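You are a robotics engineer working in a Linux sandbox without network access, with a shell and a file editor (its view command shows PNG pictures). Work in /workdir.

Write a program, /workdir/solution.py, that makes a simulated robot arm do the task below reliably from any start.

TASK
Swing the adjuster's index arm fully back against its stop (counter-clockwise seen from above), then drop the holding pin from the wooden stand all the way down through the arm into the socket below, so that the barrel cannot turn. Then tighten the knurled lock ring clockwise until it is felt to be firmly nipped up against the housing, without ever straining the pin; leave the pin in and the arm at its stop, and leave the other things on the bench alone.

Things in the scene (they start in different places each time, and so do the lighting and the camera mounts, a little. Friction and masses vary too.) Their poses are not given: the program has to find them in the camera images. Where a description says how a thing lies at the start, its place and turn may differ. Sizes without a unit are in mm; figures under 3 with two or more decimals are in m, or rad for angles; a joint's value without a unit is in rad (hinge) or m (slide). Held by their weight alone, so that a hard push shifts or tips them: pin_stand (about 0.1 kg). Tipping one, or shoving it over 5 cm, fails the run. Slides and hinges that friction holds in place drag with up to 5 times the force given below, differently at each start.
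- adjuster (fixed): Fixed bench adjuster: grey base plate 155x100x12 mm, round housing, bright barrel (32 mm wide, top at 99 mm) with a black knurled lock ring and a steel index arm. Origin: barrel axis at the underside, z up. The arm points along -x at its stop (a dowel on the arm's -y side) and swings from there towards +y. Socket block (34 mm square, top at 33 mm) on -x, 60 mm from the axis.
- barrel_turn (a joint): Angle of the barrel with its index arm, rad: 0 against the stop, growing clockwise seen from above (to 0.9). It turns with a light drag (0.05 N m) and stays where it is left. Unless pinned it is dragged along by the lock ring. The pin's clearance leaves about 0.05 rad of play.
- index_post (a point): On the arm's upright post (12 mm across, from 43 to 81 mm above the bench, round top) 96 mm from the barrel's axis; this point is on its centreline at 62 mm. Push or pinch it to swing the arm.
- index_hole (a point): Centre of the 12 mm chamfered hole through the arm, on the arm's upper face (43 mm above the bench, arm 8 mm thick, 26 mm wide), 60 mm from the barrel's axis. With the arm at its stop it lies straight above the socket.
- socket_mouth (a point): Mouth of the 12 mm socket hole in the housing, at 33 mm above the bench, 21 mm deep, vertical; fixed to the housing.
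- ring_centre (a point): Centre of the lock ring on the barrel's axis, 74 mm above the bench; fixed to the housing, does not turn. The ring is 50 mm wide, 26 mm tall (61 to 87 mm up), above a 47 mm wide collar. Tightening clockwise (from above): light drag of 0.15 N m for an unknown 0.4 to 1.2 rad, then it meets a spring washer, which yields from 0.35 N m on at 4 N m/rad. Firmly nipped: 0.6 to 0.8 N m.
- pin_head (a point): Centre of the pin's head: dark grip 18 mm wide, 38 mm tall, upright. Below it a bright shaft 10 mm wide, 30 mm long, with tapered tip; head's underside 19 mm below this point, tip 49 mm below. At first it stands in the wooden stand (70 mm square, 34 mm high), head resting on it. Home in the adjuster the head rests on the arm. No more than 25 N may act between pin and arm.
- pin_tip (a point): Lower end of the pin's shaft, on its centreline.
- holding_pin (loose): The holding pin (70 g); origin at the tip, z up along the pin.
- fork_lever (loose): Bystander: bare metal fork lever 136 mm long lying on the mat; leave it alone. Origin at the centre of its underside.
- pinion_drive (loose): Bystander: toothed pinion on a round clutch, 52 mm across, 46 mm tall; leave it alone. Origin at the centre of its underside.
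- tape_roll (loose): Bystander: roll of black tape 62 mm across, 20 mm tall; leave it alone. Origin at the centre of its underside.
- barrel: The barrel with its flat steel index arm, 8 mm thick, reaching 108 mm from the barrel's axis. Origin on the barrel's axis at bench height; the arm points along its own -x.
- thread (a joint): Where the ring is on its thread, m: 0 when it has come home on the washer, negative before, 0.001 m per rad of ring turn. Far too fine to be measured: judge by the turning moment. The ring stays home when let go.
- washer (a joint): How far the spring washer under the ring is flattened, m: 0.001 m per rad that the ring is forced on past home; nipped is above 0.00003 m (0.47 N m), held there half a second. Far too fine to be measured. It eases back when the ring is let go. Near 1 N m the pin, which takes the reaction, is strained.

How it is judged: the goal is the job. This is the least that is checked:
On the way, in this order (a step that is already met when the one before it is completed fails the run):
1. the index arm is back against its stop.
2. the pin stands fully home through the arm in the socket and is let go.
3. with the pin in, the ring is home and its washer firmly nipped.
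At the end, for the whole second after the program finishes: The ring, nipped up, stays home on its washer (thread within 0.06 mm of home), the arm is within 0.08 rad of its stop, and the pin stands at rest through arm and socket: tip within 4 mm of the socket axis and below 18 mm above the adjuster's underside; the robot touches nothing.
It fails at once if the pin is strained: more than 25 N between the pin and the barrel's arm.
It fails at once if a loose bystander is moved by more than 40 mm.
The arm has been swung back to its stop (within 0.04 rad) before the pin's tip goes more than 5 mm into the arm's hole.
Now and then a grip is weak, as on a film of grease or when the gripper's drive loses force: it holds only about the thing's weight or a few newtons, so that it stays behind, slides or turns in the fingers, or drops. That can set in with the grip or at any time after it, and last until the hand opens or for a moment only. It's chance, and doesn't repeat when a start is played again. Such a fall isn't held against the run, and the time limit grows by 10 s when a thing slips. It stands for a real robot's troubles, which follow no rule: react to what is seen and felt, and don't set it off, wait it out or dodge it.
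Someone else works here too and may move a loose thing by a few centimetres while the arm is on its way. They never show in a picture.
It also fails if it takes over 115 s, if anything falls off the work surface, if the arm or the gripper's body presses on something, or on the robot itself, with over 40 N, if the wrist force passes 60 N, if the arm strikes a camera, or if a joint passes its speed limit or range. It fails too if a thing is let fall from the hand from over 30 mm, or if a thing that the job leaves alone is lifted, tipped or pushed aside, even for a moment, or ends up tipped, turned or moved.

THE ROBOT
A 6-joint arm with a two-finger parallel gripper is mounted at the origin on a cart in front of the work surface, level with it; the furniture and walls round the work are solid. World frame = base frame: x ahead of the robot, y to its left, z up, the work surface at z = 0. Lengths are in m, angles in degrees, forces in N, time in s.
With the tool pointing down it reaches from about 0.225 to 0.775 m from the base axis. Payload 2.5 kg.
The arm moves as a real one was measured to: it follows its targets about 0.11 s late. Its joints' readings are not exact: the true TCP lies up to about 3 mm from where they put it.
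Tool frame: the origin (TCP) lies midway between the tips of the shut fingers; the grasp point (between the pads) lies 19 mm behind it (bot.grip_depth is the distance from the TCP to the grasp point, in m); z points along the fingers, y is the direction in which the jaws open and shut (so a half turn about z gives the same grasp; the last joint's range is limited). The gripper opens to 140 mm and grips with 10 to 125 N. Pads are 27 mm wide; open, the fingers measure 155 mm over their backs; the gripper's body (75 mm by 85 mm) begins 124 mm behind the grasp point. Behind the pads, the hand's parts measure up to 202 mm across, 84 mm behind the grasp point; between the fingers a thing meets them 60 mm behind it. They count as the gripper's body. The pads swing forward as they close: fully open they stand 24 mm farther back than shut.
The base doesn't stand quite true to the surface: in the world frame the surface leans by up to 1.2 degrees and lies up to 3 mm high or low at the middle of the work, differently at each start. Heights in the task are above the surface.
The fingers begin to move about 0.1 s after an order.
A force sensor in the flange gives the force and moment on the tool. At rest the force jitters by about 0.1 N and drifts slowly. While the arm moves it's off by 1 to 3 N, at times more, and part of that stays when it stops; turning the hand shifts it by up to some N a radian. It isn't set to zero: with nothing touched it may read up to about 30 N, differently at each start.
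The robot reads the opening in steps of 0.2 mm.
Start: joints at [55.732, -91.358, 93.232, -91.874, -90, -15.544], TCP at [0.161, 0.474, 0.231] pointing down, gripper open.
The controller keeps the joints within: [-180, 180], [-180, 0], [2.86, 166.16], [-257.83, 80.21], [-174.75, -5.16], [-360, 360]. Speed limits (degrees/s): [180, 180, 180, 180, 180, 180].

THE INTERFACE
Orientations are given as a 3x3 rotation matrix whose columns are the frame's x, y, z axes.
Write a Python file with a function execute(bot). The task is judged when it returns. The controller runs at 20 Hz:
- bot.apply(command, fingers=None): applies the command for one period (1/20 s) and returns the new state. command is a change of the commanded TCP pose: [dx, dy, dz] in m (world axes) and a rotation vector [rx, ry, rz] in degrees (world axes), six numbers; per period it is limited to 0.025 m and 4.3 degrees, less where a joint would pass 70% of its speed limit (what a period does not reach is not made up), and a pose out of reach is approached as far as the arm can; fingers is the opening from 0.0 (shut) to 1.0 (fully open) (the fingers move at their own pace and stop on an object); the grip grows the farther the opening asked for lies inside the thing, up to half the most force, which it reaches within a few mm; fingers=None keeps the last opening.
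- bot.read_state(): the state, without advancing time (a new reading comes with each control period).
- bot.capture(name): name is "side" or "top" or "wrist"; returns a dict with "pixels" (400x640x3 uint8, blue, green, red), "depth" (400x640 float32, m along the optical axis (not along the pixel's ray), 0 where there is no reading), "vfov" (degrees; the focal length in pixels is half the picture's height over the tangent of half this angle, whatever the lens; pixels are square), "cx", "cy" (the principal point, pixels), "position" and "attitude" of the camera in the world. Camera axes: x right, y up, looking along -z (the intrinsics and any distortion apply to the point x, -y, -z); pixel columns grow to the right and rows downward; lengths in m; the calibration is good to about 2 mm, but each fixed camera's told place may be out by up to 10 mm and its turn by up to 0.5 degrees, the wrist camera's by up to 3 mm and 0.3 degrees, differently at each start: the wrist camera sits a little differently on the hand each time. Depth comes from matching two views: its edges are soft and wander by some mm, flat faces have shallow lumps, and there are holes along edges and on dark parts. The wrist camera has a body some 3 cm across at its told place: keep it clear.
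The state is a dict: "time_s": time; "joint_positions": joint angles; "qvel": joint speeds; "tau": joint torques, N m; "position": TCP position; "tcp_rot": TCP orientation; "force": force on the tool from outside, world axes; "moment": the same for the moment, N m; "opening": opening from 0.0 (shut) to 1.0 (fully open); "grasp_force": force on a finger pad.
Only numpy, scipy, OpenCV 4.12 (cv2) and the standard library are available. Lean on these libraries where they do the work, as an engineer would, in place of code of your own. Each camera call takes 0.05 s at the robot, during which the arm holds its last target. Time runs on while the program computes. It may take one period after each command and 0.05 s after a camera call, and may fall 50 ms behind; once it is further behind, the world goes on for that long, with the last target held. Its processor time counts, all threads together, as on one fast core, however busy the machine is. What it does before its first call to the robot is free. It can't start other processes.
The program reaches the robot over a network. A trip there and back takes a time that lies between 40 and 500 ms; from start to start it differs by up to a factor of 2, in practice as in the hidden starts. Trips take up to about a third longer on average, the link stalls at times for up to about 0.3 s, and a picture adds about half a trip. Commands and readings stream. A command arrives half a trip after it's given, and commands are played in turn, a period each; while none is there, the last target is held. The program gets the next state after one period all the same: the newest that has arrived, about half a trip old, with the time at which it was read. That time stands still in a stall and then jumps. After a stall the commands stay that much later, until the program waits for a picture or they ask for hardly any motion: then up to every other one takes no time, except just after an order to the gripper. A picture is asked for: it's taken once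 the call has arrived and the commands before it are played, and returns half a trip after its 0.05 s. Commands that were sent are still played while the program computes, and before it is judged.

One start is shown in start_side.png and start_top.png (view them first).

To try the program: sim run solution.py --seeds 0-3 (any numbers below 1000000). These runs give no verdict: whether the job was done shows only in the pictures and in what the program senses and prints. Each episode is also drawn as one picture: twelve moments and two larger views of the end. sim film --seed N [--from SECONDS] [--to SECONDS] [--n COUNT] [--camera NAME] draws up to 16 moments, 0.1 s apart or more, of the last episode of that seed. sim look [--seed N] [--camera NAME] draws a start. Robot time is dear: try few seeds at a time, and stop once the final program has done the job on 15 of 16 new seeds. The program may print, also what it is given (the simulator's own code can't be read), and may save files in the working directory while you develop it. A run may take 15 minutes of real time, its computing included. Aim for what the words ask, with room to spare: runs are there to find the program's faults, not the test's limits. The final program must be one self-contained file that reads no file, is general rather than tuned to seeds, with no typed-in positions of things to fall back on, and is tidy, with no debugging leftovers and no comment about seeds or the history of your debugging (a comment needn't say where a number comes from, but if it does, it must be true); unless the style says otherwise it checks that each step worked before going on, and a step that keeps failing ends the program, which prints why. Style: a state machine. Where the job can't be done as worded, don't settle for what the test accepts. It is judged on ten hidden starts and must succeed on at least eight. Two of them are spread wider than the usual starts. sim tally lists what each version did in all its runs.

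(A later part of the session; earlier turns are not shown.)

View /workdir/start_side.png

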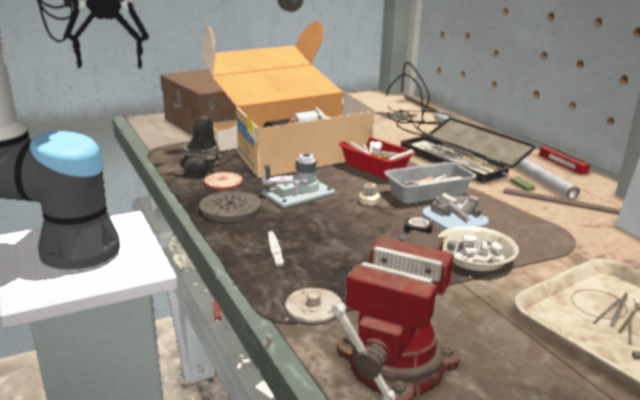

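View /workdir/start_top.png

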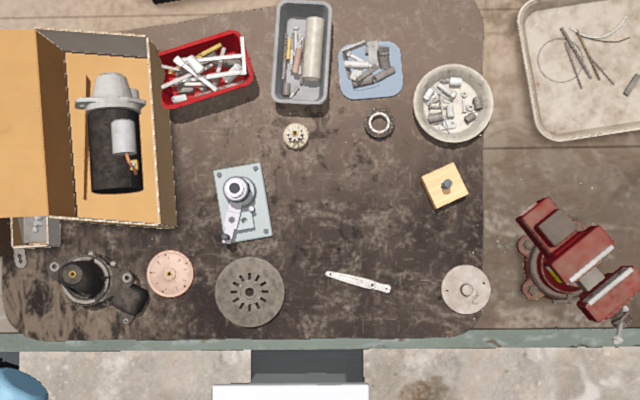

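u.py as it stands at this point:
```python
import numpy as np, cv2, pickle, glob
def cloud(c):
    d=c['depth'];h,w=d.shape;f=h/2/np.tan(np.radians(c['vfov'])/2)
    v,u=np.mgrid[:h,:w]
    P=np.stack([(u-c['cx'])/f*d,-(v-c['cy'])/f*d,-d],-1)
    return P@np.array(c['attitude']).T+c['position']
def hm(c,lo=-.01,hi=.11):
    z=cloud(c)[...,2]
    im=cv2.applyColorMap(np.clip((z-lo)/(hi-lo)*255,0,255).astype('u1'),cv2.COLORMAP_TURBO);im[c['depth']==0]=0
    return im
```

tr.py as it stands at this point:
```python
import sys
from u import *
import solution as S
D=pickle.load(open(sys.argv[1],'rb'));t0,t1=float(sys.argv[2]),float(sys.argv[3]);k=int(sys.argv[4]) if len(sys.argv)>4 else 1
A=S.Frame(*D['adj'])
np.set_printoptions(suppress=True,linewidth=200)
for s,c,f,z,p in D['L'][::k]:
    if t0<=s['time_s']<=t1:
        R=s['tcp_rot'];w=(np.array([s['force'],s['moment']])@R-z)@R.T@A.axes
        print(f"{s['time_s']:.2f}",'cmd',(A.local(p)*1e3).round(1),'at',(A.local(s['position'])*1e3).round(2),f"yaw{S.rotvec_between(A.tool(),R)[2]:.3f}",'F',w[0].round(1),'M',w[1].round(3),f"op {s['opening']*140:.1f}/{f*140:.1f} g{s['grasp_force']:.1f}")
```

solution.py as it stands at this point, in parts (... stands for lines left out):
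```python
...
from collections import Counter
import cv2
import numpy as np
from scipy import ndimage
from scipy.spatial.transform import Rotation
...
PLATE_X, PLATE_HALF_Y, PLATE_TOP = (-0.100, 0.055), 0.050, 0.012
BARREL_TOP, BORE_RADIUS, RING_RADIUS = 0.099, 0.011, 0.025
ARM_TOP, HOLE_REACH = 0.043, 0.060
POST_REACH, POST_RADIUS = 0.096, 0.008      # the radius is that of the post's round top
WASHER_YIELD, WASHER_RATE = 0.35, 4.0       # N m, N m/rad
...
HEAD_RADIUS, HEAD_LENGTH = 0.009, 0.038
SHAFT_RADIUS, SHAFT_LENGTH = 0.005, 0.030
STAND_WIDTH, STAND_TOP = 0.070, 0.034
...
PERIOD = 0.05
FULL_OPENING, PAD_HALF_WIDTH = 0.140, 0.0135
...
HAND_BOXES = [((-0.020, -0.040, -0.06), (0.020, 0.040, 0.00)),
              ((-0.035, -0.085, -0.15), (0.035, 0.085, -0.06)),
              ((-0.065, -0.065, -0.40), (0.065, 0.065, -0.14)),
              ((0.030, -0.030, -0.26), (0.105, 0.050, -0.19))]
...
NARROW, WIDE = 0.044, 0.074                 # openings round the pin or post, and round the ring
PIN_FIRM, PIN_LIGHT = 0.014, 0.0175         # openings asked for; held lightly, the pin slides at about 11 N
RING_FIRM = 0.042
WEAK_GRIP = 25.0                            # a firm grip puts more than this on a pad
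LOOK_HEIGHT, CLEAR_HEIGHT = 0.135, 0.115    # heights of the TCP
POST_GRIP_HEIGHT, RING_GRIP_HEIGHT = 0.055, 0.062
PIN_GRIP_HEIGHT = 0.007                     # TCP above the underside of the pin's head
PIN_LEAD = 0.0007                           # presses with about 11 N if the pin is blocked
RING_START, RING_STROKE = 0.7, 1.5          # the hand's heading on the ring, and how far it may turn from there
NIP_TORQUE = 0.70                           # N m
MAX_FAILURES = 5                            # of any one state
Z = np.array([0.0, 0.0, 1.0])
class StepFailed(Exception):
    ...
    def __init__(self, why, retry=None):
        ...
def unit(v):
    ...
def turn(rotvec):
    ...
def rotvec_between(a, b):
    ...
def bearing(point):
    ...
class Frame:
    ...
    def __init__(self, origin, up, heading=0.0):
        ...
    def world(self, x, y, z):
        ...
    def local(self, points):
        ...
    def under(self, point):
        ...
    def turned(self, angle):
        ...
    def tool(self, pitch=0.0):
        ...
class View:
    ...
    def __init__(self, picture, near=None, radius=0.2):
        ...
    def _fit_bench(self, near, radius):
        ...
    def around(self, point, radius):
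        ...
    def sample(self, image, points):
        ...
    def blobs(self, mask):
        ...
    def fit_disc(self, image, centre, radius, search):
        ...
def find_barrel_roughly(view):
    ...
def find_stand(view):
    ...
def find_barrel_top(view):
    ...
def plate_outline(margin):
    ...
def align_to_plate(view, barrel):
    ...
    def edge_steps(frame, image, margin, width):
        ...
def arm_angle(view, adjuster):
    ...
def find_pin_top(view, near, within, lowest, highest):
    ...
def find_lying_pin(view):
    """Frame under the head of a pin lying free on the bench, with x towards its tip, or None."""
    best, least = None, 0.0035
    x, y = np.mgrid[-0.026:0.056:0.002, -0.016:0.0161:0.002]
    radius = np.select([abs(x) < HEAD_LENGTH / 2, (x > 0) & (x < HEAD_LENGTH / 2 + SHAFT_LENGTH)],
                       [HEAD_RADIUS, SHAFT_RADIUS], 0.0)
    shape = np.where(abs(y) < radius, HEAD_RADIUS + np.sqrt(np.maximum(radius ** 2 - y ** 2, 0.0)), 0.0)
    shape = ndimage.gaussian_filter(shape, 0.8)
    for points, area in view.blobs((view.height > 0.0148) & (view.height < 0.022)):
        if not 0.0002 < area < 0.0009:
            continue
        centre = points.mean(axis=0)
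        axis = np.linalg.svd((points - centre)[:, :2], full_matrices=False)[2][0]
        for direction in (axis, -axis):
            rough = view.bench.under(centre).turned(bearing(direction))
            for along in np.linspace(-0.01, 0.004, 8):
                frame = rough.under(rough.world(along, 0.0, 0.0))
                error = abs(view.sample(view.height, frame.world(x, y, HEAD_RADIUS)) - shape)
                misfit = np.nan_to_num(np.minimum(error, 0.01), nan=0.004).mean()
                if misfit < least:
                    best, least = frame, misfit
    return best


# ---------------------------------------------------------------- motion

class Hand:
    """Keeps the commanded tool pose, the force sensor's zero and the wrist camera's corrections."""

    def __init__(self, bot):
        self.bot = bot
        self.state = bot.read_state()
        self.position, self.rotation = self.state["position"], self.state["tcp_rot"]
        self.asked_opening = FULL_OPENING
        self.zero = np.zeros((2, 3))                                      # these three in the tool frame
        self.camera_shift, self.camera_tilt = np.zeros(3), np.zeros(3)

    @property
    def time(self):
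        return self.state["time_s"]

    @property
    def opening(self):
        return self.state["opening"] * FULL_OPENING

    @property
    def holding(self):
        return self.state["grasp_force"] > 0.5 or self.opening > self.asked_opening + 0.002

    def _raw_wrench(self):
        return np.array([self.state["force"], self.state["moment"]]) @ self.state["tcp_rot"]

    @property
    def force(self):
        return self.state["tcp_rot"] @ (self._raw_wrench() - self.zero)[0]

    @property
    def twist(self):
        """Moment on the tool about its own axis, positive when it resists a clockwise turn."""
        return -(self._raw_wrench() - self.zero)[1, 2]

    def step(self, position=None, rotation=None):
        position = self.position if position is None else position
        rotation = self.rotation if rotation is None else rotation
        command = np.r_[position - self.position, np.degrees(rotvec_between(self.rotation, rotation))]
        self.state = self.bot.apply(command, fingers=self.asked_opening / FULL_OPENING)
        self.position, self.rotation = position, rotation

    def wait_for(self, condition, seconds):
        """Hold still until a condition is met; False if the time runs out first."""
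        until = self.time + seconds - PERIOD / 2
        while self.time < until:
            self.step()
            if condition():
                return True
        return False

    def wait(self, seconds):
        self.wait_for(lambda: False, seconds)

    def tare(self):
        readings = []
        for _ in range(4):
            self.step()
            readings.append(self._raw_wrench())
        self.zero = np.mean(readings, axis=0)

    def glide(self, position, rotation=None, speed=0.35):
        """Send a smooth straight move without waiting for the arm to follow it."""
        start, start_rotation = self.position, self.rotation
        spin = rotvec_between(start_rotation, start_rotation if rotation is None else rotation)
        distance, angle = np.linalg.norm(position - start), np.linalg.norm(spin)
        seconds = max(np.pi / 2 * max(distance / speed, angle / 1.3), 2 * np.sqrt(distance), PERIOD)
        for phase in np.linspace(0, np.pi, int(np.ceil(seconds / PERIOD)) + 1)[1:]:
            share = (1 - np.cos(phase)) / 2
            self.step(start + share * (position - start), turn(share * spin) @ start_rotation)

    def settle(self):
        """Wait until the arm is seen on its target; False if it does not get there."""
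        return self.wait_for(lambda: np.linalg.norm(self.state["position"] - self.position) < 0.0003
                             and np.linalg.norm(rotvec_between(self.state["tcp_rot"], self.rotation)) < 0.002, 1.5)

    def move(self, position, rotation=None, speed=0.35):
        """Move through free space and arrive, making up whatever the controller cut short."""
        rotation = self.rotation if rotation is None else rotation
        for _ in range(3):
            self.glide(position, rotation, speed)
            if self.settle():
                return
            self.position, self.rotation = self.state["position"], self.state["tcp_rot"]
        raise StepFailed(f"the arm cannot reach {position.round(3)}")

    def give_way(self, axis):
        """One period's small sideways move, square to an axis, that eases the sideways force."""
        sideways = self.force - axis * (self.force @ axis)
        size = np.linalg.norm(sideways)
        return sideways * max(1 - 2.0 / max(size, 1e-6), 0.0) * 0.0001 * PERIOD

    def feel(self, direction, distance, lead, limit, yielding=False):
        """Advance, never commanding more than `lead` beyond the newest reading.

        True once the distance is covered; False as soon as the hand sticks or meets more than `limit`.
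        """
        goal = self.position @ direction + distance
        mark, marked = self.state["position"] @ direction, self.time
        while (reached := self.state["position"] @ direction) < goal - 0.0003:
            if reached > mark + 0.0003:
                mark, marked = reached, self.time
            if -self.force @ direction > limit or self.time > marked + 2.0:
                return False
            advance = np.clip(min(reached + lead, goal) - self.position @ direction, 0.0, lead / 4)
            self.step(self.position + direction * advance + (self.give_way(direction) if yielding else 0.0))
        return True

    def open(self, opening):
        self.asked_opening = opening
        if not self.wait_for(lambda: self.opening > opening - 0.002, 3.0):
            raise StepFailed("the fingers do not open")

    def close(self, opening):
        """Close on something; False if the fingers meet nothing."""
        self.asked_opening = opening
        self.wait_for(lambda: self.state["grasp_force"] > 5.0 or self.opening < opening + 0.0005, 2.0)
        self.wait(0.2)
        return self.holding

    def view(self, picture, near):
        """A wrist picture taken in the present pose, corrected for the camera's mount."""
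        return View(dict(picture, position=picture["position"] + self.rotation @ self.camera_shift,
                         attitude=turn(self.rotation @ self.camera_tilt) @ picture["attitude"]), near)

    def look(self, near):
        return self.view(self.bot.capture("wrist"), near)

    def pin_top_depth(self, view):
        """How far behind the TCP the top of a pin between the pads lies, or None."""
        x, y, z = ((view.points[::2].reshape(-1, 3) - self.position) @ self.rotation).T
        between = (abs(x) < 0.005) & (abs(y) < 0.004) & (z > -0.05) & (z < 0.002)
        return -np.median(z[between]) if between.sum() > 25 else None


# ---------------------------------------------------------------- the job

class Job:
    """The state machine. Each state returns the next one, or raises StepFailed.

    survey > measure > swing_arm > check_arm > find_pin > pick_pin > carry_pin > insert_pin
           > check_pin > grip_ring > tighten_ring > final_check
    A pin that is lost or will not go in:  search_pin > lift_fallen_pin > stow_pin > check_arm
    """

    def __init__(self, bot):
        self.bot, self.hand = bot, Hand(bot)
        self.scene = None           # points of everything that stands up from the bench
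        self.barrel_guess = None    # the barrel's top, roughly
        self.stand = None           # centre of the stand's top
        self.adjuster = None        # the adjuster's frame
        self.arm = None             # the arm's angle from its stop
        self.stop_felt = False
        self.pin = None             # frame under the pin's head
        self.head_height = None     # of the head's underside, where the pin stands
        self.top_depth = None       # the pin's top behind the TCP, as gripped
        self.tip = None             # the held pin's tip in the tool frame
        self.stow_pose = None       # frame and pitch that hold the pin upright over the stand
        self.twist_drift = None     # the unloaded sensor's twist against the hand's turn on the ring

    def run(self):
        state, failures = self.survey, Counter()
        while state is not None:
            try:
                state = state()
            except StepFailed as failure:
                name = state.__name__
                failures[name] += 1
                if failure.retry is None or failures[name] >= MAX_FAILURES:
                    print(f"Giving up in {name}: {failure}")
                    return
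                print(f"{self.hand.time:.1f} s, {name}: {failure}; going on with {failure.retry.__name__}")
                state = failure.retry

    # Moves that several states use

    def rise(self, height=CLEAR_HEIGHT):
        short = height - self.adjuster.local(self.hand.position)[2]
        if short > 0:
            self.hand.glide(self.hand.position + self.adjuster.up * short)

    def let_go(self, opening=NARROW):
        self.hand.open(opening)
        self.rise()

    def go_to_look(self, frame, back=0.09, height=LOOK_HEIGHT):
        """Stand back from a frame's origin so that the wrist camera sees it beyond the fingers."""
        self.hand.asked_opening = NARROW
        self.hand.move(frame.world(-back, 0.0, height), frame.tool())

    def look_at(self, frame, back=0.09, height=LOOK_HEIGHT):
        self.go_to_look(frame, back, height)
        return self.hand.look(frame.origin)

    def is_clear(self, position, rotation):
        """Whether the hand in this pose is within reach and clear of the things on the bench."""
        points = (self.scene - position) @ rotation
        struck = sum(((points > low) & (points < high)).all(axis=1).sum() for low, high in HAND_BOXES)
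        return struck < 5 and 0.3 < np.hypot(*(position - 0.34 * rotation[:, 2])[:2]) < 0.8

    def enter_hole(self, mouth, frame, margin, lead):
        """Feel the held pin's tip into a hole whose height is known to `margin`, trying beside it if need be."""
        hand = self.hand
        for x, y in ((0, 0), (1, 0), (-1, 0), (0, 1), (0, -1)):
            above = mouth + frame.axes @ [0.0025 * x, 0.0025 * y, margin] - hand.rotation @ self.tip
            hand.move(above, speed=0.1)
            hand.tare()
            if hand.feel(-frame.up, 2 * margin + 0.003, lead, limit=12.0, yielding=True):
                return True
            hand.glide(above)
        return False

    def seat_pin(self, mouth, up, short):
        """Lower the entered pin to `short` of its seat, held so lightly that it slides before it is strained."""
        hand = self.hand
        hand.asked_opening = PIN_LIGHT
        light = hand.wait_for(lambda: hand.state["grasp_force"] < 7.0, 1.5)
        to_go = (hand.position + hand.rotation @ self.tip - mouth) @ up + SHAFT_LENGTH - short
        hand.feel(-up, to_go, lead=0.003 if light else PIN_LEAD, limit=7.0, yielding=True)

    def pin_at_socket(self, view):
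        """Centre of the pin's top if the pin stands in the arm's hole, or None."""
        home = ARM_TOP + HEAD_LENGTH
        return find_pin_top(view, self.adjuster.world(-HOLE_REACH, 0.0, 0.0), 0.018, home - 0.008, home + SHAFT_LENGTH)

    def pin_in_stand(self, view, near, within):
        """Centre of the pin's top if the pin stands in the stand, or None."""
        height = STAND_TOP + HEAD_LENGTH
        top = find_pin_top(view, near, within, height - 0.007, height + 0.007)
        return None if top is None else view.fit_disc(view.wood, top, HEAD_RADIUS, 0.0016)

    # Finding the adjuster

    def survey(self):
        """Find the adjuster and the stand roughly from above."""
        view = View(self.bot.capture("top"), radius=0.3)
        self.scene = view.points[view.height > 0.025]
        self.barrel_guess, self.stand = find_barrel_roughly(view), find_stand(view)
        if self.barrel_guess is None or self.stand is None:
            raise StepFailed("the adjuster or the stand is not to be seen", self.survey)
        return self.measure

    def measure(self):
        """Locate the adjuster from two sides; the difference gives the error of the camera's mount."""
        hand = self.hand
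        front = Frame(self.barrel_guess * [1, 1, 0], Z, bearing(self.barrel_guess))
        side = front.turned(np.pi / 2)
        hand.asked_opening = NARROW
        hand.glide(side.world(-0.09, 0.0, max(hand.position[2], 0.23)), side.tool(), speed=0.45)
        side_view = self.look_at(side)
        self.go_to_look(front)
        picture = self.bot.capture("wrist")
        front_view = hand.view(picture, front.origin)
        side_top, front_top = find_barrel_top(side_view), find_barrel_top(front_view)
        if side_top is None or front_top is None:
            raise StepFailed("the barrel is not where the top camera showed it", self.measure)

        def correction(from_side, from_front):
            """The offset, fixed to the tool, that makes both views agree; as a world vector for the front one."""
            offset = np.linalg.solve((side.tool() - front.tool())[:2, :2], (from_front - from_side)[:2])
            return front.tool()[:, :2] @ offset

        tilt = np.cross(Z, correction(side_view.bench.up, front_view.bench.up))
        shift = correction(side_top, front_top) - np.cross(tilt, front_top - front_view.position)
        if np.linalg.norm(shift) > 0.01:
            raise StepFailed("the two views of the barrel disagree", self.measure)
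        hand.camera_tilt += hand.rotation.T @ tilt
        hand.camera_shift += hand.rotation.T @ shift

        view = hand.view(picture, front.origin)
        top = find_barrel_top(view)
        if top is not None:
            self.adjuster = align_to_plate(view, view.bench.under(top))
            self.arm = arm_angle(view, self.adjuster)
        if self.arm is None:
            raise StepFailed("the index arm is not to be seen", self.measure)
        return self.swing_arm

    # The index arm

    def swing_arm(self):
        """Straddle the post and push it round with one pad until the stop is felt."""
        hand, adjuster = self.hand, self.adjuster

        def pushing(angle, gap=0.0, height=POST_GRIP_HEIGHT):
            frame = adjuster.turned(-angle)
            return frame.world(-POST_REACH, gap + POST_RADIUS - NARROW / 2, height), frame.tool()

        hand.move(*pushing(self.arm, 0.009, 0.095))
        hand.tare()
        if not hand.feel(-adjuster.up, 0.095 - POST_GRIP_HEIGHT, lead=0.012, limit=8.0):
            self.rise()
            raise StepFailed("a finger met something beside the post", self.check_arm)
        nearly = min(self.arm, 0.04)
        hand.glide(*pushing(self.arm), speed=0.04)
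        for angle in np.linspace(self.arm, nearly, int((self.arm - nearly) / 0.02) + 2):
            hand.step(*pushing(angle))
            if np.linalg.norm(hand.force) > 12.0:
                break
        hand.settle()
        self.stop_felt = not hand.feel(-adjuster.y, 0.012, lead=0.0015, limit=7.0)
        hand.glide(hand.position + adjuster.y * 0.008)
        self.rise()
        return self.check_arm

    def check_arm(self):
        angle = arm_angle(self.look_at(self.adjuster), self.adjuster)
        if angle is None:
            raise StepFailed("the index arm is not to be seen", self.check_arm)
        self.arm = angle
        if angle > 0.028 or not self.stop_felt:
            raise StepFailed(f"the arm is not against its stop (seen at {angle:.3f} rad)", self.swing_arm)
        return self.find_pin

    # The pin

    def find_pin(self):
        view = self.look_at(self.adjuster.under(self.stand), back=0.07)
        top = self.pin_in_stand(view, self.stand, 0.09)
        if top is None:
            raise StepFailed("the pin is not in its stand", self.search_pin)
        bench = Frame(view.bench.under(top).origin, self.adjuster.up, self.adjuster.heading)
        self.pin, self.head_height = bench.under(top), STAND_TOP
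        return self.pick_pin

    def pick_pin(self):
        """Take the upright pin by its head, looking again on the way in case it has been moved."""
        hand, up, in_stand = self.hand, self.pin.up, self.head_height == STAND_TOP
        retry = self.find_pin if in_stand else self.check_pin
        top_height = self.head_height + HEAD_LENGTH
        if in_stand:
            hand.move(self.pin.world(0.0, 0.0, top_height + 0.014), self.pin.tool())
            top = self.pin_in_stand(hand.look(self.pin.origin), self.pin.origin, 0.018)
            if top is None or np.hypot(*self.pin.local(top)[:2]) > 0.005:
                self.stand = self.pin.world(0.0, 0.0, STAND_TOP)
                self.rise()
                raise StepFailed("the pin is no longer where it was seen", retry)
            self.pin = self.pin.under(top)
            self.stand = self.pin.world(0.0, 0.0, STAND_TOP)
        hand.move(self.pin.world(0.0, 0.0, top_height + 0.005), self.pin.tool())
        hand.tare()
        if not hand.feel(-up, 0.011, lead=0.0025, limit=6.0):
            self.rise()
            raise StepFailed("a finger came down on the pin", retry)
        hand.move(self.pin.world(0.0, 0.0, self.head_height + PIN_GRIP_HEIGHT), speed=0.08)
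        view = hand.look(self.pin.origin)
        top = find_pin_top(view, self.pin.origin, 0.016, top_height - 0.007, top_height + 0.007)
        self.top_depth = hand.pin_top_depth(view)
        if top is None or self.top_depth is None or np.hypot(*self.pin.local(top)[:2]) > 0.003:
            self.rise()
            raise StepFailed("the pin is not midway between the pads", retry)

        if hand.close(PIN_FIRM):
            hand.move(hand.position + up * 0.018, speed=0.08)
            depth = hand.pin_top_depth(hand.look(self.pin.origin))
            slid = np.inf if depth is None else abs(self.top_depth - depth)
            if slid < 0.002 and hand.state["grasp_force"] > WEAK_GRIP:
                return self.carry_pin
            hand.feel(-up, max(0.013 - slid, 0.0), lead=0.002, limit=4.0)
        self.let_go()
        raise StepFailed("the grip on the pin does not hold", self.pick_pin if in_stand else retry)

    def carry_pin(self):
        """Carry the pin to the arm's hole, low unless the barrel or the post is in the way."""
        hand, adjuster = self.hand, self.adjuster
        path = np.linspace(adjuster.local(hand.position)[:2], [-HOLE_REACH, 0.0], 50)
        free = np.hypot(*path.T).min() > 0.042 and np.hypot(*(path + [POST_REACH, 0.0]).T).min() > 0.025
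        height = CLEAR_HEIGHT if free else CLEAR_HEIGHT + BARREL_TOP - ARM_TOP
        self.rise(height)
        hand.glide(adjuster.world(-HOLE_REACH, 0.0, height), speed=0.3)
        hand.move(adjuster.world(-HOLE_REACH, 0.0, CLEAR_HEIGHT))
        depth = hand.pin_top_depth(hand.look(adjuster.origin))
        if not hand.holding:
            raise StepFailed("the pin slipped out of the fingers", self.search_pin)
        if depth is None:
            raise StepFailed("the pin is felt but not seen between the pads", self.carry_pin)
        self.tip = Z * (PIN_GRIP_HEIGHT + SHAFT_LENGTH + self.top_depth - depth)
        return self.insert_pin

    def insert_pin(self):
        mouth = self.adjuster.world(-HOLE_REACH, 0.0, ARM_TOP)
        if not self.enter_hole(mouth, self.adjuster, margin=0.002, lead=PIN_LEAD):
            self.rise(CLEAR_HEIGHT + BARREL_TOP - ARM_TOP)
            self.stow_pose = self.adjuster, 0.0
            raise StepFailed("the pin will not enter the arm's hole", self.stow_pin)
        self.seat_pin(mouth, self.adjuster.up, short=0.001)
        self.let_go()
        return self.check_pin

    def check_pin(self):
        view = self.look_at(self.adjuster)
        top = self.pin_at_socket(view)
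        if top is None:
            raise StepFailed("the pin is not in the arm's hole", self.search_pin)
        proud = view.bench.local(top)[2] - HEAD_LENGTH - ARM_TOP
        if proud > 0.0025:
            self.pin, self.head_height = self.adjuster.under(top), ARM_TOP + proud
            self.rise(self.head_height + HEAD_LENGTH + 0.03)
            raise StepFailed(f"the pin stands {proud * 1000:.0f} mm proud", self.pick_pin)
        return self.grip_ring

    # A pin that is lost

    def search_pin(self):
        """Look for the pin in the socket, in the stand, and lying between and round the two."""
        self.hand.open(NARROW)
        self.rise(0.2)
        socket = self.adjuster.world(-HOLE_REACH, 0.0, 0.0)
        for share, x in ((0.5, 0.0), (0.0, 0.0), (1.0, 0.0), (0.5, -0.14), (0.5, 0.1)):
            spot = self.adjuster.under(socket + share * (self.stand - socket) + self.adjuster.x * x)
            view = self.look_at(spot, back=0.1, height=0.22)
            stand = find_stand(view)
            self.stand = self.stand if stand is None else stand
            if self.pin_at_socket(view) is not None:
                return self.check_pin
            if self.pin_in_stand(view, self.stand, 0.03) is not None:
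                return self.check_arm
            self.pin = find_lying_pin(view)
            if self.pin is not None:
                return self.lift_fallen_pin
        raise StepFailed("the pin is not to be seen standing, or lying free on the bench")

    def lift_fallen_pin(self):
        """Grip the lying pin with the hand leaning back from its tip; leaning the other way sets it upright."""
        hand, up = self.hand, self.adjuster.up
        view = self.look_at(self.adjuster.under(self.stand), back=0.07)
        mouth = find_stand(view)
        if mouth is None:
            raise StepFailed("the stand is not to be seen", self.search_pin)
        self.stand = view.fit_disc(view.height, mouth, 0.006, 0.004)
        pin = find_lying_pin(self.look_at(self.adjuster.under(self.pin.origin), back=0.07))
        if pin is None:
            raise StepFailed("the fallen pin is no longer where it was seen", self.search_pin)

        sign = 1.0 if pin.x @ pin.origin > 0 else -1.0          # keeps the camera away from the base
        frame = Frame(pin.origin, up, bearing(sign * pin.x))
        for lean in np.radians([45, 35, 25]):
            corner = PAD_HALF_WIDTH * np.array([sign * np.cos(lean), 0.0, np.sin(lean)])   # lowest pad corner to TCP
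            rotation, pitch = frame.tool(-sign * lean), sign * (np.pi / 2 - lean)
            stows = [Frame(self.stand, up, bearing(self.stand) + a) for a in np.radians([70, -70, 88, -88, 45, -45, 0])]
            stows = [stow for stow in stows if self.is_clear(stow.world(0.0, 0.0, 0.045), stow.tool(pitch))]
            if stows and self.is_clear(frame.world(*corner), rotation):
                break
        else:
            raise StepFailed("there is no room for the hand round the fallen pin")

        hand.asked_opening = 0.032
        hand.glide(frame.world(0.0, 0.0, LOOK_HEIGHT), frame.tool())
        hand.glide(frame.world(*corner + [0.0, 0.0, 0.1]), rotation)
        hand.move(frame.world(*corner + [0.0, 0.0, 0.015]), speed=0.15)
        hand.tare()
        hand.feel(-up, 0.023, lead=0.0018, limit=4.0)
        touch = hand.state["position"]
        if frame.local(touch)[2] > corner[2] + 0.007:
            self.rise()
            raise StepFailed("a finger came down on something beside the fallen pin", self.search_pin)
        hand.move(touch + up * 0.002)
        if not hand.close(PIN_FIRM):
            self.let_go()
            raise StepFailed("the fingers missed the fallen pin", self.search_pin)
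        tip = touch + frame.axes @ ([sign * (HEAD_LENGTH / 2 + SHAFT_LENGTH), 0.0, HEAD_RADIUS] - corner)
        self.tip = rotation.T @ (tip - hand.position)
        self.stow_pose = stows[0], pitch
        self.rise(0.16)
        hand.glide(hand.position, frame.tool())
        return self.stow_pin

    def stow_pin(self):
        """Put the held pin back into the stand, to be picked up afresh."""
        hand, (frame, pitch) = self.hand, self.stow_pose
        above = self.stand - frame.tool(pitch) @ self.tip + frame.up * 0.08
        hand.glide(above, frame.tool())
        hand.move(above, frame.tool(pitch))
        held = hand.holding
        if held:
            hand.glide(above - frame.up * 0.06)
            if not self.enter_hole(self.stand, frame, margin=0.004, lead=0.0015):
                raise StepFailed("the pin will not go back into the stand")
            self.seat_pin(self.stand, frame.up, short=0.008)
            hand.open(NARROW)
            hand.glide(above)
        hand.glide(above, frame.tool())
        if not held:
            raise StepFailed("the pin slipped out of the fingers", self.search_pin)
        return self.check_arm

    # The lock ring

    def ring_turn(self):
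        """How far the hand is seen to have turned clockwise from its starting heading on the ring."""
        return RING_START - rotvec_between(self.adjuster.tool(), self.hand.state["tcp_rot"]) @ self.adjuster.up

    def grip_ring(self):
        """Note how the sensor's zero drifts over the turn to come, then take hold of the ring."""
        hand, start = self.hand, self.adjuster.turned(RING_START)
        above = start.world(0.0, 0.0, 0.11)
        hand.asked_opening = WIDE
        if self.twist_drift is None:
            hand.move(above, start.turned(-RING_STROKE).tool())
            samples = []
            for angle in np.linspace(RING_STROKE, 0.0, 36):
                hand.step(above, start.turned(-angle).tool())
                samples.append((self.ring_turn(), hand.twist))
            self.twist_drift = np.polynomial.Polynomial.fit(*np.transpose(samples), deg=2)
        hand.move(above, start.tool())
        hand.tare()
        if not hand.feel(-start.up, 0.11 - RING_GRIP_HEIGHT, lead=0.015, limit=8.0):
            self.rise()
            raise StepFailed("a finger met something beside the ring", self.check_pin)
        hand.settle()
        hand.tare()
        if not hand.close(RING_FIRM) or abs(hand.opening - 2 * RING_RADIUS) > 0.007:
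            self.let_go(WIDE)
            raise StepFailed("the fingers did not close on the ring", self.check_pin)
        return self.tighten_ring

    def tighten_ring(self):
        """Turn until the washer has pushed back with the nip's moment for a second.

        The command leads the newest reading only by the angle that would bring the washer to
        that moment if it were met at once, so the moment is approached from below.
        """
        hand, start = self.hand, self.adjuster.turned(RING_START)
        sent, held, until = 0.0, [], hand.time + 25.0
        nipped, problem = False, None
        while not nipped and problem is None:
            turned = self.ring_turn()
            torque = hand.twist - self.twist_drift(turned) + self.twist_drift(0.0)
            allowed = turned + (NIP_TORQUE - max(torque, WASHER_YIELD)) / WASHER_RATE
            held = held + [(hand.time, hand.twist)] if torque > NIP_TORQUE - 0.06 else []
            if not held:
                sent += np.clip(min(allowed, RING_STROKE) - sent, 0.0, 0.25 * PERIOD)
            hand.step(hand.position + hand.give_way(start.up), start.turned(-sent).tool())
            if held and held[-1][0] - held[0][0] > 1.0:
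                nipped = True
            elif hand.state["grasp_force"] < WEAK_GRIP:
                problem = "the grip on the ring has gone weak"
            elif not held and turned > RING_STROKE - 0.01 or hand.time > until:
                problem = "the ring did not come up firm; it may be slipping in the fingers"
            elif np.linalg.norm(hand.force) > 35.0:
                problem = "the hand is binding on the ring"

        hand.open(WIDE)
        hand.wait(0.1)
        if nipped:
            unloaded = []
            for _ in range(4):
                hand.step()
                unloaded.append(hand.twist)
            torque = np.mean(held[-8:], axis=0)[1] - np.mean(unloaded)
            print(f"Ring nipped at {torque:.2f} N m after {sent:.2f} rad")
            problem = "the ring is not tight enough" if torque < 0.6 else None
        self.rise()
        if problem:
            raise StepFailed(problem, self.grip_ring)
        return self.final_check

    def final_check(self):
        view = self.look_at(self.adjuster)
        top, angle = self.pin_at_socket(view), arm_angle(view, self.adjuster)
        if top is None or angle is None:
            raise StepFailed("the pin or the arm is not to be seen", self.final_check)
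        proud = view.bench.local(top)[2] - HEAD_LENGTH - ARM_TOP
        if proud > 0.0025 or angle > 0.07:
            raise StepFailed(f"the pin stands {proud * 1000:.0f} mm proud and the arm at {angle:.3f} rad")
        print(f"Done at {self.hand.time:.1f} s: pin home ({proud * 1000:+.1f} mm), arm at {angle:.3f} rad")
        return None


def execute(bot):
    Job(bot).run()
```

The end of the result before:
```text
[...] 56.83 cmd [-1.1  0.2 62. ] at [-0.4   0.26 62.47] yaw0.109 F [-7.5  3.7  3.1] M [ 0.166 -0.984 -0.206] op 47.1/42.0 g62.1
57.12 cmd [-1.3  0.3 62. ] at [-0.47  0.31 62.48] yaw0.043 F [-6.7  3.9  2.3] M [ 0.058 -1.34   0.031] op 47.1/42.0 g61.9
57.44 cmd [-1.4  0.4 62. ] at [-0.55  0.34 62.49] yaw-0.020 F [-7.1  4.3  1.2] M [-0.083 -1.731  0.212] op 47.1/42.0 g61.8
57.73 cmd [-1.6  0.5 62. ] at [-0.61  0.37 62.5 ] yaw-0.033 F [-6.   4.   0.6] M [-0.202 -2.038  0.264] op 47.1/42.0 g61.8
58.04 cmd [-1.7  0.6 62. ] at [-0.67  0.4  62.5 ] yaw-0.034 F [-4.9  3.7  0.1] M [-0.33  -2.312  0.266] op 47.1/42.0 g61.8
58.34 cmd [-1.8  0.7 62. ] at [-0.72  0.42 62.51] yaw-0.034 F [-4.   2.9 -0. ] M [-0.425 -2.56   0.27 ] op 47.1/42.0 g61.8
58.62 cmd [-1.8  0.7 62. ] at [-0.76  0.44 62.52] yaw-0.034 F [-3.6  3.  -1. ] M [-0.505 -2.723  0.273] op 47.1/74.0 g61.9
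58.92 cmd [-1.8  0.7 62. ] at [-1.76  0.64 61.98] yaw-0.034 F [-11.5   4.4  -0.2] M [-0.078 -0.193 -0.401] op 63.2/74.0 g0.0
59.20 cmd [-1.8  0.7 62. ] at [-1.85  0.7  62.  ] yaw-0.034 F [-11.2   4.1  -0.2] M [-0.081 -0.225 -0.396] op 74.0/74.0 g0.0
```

```bash
cd /workdir; python3 - <<'E'
s=open('solution.py').read()
def R(a,b,n=1):
    global s
    assert s.count(a)==n,(a,s.count(a));s=s.replace(a,b)
R("hand.step(hand.position + hand.give_way(start.up), start.turned(-sent).tool())","hand.step(rotation=start.turned(-sent).tool())")
R("np.linalg.norm(hand.force) > 35.0","np.linalg.norm(hand.force) > 45.0")
R('''            if np.linalg.norm(hand.force) > 12.0:
                break
        hand.settle()
''','''            if np.linalg.norm(hand.force) > 22.0:
                break
        hand.settle()
        hand.tare()             # turning the hand has shifted the sensor's zero
''')
open('solution.py','w').write(s)
E
cat > a9.py <<'E'
from u import *
import solution as S
for f in sorted(glob.glob('d/r_*')):
    D=pickle.load(open(f,'rb'));L=D['L'];St=dict(D['S']);A=S.Frame(*D['adj'])
    T=np.array([l[0]['time_s'] for l in L]);M=np.array([-(l[0]['moment']@l[0]['tcp_rot'])[2] for l in L]);G=np.array([l[0]['grasp_force'] for l in L])
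    Y=np.array([.7-S.rotvec_between(A.tool(),l[0]['tcp_rot'])@A.up for l in L]);C=np.array([np.linalg.norm(l[1][3:]) for l in L])
    sw=np.where((abs(C-np.degrees(1.5/35))<1e-3)&(T>St['grip_ring']))[0]
    g=np.where((G>5)&(T>St['grip_ring']))[0];z0=M[g[0]-9:g[0]-5].mean();z1=M[g[-1]+4:g[-1]+9].mean();y=Y[g[-1]]
    o=[]
    for d in(2,3,4):
        p=np.polynomial.Polynomial.fit(Y[sw],M[sw],d);o.append(round(z1-z0-p(y)+p(0),3))
    st=S.find_stand(S.View(D['C'][0][2],radius=.3))
    print(f[4:10],round(z1-z0,2),*o,'stand vs pin',((D['C'][6][4]-st)*1e3).round()[:2])
E
python3 a9.py
cat > patch.py <<'E'
_gr=Job.grip_ring;_ca=Job.check_arm;_sw=Job.swing_arm;_ip=Job.insert_pin
def grip_ring(self):
    global RING_FIRM,WEAK_GRIP
    first=not hasattr(self,'g');self.g=1
    RING_FIRM,WEAK_GRIP=(0.0498,0.) if first else (0.042,25.)
    return _gr(self)
Job.grip_ring=grip_ring
def insert_pin(self):
    if not hasattr(self,'i'):
        self.i=1;self.tip=self.tip+[0.0045,0,0]
    return _ip(self)
Job.insert_pin=insert_pin
E
sim run dev.py --seeds 13-14 | grep -v drawn; rm patch.py
```

```text
+11.95 0.07 0.089 0.025 0.032 stand vs pin [11. -7.]
+3.38_ -0.4 0.035 0.065 0.1 stand vs pin [ 2. -6.]
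+4.29_ 0.55 -0.033 -0.036 -0.092 stand vs pin [ 1. -8.]
+5.79_ -0.16 -0.057 -0.011 0.03 stand vs pin [7. 9.]
+6.32_ -0.04 -0.001 0.035 -0.041 stand vs pin [  2. -10.]
-1.70_ -0.09 0.022 -0.012 0.018 stand vs pin [ 1. -4.]
-2.73_ -0.03 -0.031 0.007 -0.011 stand vs pin [-4. -7.]
-7.21_ -0.08 0.017 -0.0 -0.063 stand vs pin [12.  0.]
seed 13: stopped at 115.01 s: out of time (115.01 s, 0.28 s of it while the program computed)
  peaks (forces smoothed over 0.04 s; joint_speed as a share of its limit): {'wrist_N': 10.36, 'joint_speed': 0.44}
  printed:
    56.1 s, insert_pin: the pin will not enter the arm's hole; going on with stow_pin
    106.5 s, tighten_ring: the ring did not come up firm; it may be slipping in the fingers; going on with grip_ring
    survey@0.0 measure@0.0 swing_arm@6.5 check_arm@14.4 find_pin@15.1 pick_pin@17.2 carry_pin@24.9 insert_pin@27.9 stow_pin@56.1 check_arm@66.2 find_pin@68.1 pick_pin@70.3 carry_pin@77.4 insert_pin@80.4 check_pin@90.4 grip_ring@91.3 tighten_ring@98.3 grip_ring@106.5 tighten_ring@111.5
    /workdir/d/r_-2.76_1799222503.pk
seed 14: ran (69.4 s, 0.38 s of it while the program computed)
  peaks (forces smoothed over 0.04 s; joint_speed as a share of its limit): {'wrist_N': 12.82, 'joint_speed': 0.44}
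  printed:
    56.0 s, tighten_ring: the ring did not come up firm; it may be slipping in the fingers; going on with grip_ring
    Ring nipped at 0.68 N m after 0.75 rad
    Done at 67.6 s: pin home (+0.4 mm), arm at 0.011 rad
    survey@0.0 measure@0.0 swing_arm@6.5 check_arm@15.5 find_pin@16.3 pick_pin@18.2 carry_pin@24.7 insert_pin@27.0 check_pin@41.3 grip_ring@42.1 tighten_ring@48.6 grip_ring@56.0 tighten_ring@60.8 final_check@66.6
    /workdir/d/r_+5.99_1799222452.pk
2 run
```

```bash
cd /workdir; python3 tr.py d/r_-2.76*.pk 29 44 8 | cut -c1-130; python3 - <<'E'
s=open('solution.py').read()
def R(a,b,n=1):
    global s
    assert s.count(a)==n,(a,s.count(a));s=s.replace(a,b)
i=s.index("    # The lock ring\n");j=s.index("    def final_check")
s=s[:i]+'''    # The lock ring

    def ring_turn(self):
        """How far the hand is seen to have turned clockwise from its starting heading on the ring."""
        return RING_START - rotvec_between(self.adjuster.tool(), self.hand.state["tcp_rot"]) @ self.adjuster.up

    def leave_ring(self, why):
        self.let_go(WIDE)
        raise StepFailed(why, self.approach_ring)

    def turn_ring(self, until_torque, hold):
        """Zero the sensor, grip the ring and turn it until it has pushed back that hard for `hold` seconds.

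        The command leads the newest reading only by the angle that would bring the washer to the
        nip's moment if it were met at once, so that moment is approached from below.
        """
        hand, start = self.hand, self.adjuster.turned(RING_START)
        hand.settle()
        hand.tare()
        sent = self.ring_turn()
        drift = self.twist_drift - self.twist_drift(sent)
        if not hand.close(RING_FIRM) or abs(hand.opening - 2 * RING_RADIUS) > 0.007:
            self.leave_ring("the fingers did not close on the ring")
        last_short, deadline = hand.time, hand.time + 25.0
        while True:
            turned = self.ring_turn()
            torque = hand.twist - drift(turned)
            if torque < until_torque:
                last_short = hand.time
                allowed = turned + (NIP_TORQUE - max(torque, WASHER_YIELD)) / WASHER_RATE
                sent += np.clip(min(allowed, RING_STROKE) - sent, 0.0, 0.25 * PERIOD)
                if turned > RING_STROKE - 0.01 or hand.time > deadline:
                    self.leave_ring("the ring does not come up firm; it may be slipping in the fingers")
            elif hand.time > last_short + hold:
                return
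            if hand.state["grasp_force"] < WEAK_GRIP:
                self.leave_ring("the grip on the ring has gone weak")
            if np.linalg.norm(hand.force) > 45.0:
                self.leave_ring("the hand is binding on the ring")
            hand.step(rotation=start.turned(-sent).tool())

    def approach_ring(self):
        """Note how the sensor's zero drifts over the turn to come, then lower the fingers round the ring."""
        hand, start = self.hand, self.adjuster.turned(RING_START)
        above = start.world(0.0, 0.0, 0.11)
        hand.asked_opening = WIDE
        if self.twist_drift is None:
            hand.move(above, start.turned(-RING_STROKE).tool())
            samples = []
            for angle in np.linspace(RING_STROKE, 0.0, 36):
                hand.step(above, start.turned(-angle).tool())
                samples.append((self.ring_turn(), hand.twist))
            while len(samples) < 60 and samples[-1][0] > 0.005:
                hand.step()
                samples.append((self.ring_turn(), hand.twist))
            self.twist_drift = np.polynomial.Polynomial.fit(*np.transpose(samples), deg=3)
        hand.move(above, start.tool())
        hand.tare()
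        if not hand.feel(-start.up, 0.11 - RING_GRIP_HEIGHT, lead=0.015, limit=8.0):
            self.leave_ring("a finger met something beside the ring")
        return self.run_up_ring

    def run_up_ring(self):
        """Turn the ring up to its washer and let go, so that the nip is judged from a fresh zero."""
        self.turn_ring(until_torque=0.28, hold=0.1)
        self.hand.open(2 * RING_RADIUS + 0.012)
        return self.nip_ring

    def nip_ring(self):
        """Nip the ring up, and confirm the moment by how far the reading falls on letting go."""
        hand = self.hand
        self.turn_ring(until_torque=NIP_TORQUE - 0.03, hold=1.0)
        hand.tare()
        hand.open(WIDE)
        hand.wait(0.15)
        torque = -hand.twist
        if torque < 0.6:
            self.leave_ring(f"the ring took only {torque:.2f} N m")
        print(f"Ring nipped at {torque:.2f} N m")
        self.rise()
        return self.final_check

'''+s[j:]
R("> check_pin > grip_ring > tighten_ring > final_check","> check_pin > approach_ring > run_up_ring > nip_ring > final_check")
R("return self.grip_ring","return self.approach_ring")
R("self.time > marked + 2.0","self.time > marked + 1.5")
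open('solution.py','w').write(s)
E
rm d/r_*; sim run dev.py --seeds 10,12,17 | grep -v drawn
```

```text
29.14 cmd [-64.5  -0.   82.3] at [-64.58  -0.01  82.81] yaw-0.000 F [ 0.  -0.8 -1. ] M [-0.004  0.016  0.018] op 15.6/14.0 g41.1
29.55 cmd [-64.5  -0.   81.9] at [-64.57   0.    82.2 ] yaw-0.000 F [ 0.1  0.2 -0.2] M [-0.004 -0.01  -0.006] op 15.6/14.0 g41.1
29.96 cmd [-64.5   0.   81.2] at [-64.56  -0.    81.53] yaw-0.000 F [ 0.2 -0.   0.1] M [-0.003 -0.005 -0.008] op 15.6/14.0 g41.1
30.34 cmd [-64.5   0.   80.4] at [-64.56   0.    80.81] yaw-0.000 F [-0.1  0.2  0. ] M [-0.004 -0.002 -0.002] op 15.6/14.0 g41.1
30.72 cmd [-64.5   0.   79.5] at [-64.48   0.    80.2 ] yaw0.000 F [-0.2 -0.6  2.5] M [-0.04   0.184  0.02 ] op 15.6/14.0 g41.1
31.15 cmd [-64.5   0.   79.3] at [-64.25   0.02  79.95] yaw0.000 F [-1.3 -0.6  8.4] M [-0.128  0.665  0.008] op 15.6/14.0 g41.6
31.56 cmd [-64.5   0.   79.2] at [-64.17   0.02  79.88] yaw0.000 F [-1.5 -0.8 10.4] M [-0.158  0.815  0.008] op 15.6/14.0 g41.8
31.94 cmd [-64.5  -0.   79.1] at [-64.14   0.01  79.85] yaw-0.000 F [-1.7 -0.7 11. ] M [-0.172  0.875  0.008] op 15.6/14.0 g41.9
32.35 cmd [-64.5  -0.   79.1] at [-64.14   0.02  79.84] yaw0.000 F [-1.9 -0.8 10.8] M [-0.164  0.89   0.014] op 15.6/14.0 g41.9
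32.76 cmd [-64.5  -0.   79.1] at [-64.13   0.02  79.84] yaw-0.000 F [-1.7 -0.8 11.2] M [-0.173  0.902  0.011] op 15.6/14.0 g41.9
33.16 cmd [-64.5  -0.   79.1] at [-64.14   0.02  79.82] yaw0.000 F [-1.5 -0.7 11. ] M [-0.177  0.908  0.014] op 15.6/14.0 g41.9
33.56 cmd [-64.5  -0.   79.1] at [-64.13   0.02  79.83] yaw0.000 F [-1.6 -0.6 11.3] M [-0.171  0.909  0.009] op 15.6/14.0 g41.9
33.96 cmd [-64.5  -0.   81.5] at [-64.13   0.03  79.83] yaw0.000 F [-1.4 -0.7 11.5] M [-0.175  0.905  0.01 ] op 15.6/14.0 g41.9
34.34 cmd [-62.    0.   82.3] at [-63.45  -0.01  82.14] yaw-0.000 F [-0.3  0.7  0.1] M [-0.006  0.005 -0.012] op 15.6/14.0 g41.1
34.75 cmd [-62.    0.   82.3] at [-62.06  -0.    82.21] yaw-0.000 F [-0.2  0.1  0.1] M [-0.001  0.001 -0.   ] op 15.6/14.0 g41.1
35.15 cmd [-62.    0.   81.4] at [-62.06   0.    81.8 ] yaw-0.000 F [-0.   0.4  0. ] M [-0.005 -0.002 -0.002] op 15.6/14.0 g41.1
35.55 cmd [-62.    0.   80.6] at [-62.07  -0.    80.98] yaw-0.000 F [0.  0.5 0.5] M [-0.003  0.    -0.006] op 15.6/14.0 g41.1
35.95 cmd [-62.    0.   79.8] at [-62.04  -0.01  80.21] yaw-0.000 F [0.8 0.2 0.5] M [-0.005  0.012 -0.001] op 15.6/14.0 g41.1
36.33 cmd [-62.   0.  79.] at [-61.91   0.    79.56] yaw-0.000 F [1.8 0.4 0.8] M [ 0.03  -0.286 -0.   ] op 15.6/14.0 g41.1
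36.72 cmd [-62.    0.   78.4] at [-61.82   0.01  78.99] yaw-0.000 F [2.  0.2 0.4] M [ 0.052 -0.448  0.003] op 15.6/14.0 g41.1
37.13 cmd [-62.    0.   77.8] at [-61.74   0.03  78.41] yaw-0.000 F [2.1 0.3 0.8] M [ 0.085 -0.596  0.005] op 15.6/14.0 g41.1
37.54 cmd [-62.    0.   77.3] at [-61.65   0.04  77.91] yaw-0.000 F [2.3 0.8 1.4] M [ 0.132 -0.736 -0.002] op 15.6/14.0 g41.1
37.96 cmd [-62.    0.   76.9] at [-61.56   0.06  77.45] yaw-0.000 F [2.5 0.8 1.8] M [ 0.159 -0.876 -0.004] op 15.6/14.0 g41.2
38.34 cmd [-61.9   0.   76.4] at [-61.48   0.08  77.05] yaw-0.000 F [2.7 0.7 1.9] M [ 0.185 -1.    -0.001] op 15.6/14.0 g41.2
38.76 cmd [-61.9   0.   76.1] at [-61.39   0.08  76.69] yaw-0.000 F [3.7 0.6 1.9] M [ 0.22  -1.084 -0.01 ] op 15.6/14.0 g41.2
39.16 cmd [-61.8   0.   75.8] at [-61.3    0.1   76.35] yaw-0.000 F [3.4 0.6 2.1] M [ 0.246 -1.154 -0.001] op 15.6/14.0 g41.2
39.55 cmd [-61.8   0.1  75.5] at [-61.19   0.13  76.02] yaw-0.000 F [3.7 0.4 2.3] M [ 0.264 -1.206  0.002] op 15.6/14.0 g41.2
39.95 cmd [-61.7   0.1  75.3] at [-61.11   0.14  75.76] yaw-0.000 F [3.9 0.7 2.2] M [ 0.275 -1.252 -0.   ] op 15.6/14.0 g41.2
40.34 cmd [-61.6   0.1  75.3] at [-61.07   0.16  75.68] yaw-0.000 F [3.7 0.6 2.5] M [ 0.276 -1.214  0.009] op 15.6/14.0 g41.2
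40.76 cmd [-61.5   0.1  75.3] at [-61.01   0.17  75.67] yaw-0.000 F [3.9 0.7 2.1] M [ 0.265 -1.161 -0.002] op 15.6/14.0 g41.2
41.13 cmd [-61.5   0.1  75.3] at [-60.96   0.17  75.66] yaw-0.000 F [3.6 0.8 2.2] M [ 0.263 -1.127 -0.008] op 15.6/14.0 g41.2
41.56 cmd [-61.4   0.1  75.3] at [-60.91   0.18  75.64] yaw-0.000 F [3.4 0.7 1.7] M [ 0.259 -1.077  0.007] op 15.6/14.0 g41.2
41.94 cmd [-61.4   0.1  75.3] at [-60.89   0.2   75.62] yaw-0.000 F [3.4 0.6 1.9] M [ 0.25  -1.036  0.   ] op 15.6/14.0 g41.2
42.36 cmd [-67.    0.   82.3] at [-61.76   0.02  80.03] yaw-0.000 F [0.6 0.1 0.4] M [-0.005 -0.016  0.005] op 15.6/14.0 g41.0
42.76 cmd [-67.    0.   82.3] at [-67.04   0.01  82.23] yaw0.000 F [0.7 0.1 0.4] M [ 0.002 -0.002  0.001] op 15.6/14.0 g41.0
43.15 cmd [-67.    0.   81.5] at [-67.06   0.    82.2 ] yaw-0.000 F [ 0.1 -0.  -0.3] M [-0.003 -0.007  0.001] op 15.6/14.0 g41.0
43.56 cmd [-67.   -0.   80.8] at [-67.06  -0.    81.32] yaw-0.000 F [ 0.5  0.2 -0.3] M [-0.009 -0.018 -0.012] op 15.6/14.0 g41.0
43.96 cmd [-67.   -0.   79.9] at [-67.06  -0.    80.45] yaw-0.000 F [ 0.3  0.2 -0.5] M [-0.005 -0.015  0.002] op 15.6/14.0 g41.0
seed 10: ran (54.89 s, 0.35 s of it while the program computed)
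  peaks (forces smoothed over 0.04 s; joint_speed as a share of its limit): {'wrist_N': 9.83, 'joint_speed': 0.46}
  printed:
    Ring nipped at 0.69 N m
    Done at 53.1 s: pin home (+0.1 mm), arm at 0.011 rad
    survey@0.0 measure@0.0 swing_arm@6.7 check_arm@15.1 find_pin@15.8 pick_pin@17.6 carry_pin@24.5 insert_pin@27.0 check_pin@36.6 approach_ring@37.5 run_up_ring@43.3 nip_ring@47.7 final_check@52.0
    /workdir/d/r_+3.62_1799222589.pk
seed 12: ran (63.2 s, 0.33 s of it while the program computed)
  peaks (forces smoothed over 0.04 s; joint_speed as a share of its limit): {'wrist_N': 10.33, 'joint_speed': 0.45}
  printed:
    Ring nipped at 0.70 N m
    Done at 61.3 s: pin home (+0.2 mm), arm at 0.013 rad
    survey@0.0 measure@0.0 swing_arm@6.8 check_arm@15.6 find_pin@16.4 pick_pin@19.1 carry_pin@26.8 insert_pin@30.5 check_pin@41.3 approach_ring@42.2 run_up_ring@48.6 nip_ring@55.7 final_check@60.1
    /workdir/d/r_+4.28_1799222589.pk
seed 17: ran (60.5 s, 0.33 s of it while the program computed)
  peaks (forces smoothed over 0.04 s; joint_speed as a share of its limit): {'wrist_N': 10.16, 'joint_speed': 0.44}
  printed:
    Ring nipped at 0.69 N m
    Done at 58.6 s: pin home (+0.7 mm), arm at 0.014 rad
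    survey@0.0 measure@0.0 swing_arm@6.7 check_arm@15.3 find_pin@16.3 pick_pin@18.7 carry_pin@26.9 insert_pin@30.3 check_pin@41.3 approach_ring@42.4 run_up_ring@48.9 nip_ring@53.1 final_check@57.4
    /workdir/d/r_+11.95_1799222589.pk
3 run
```

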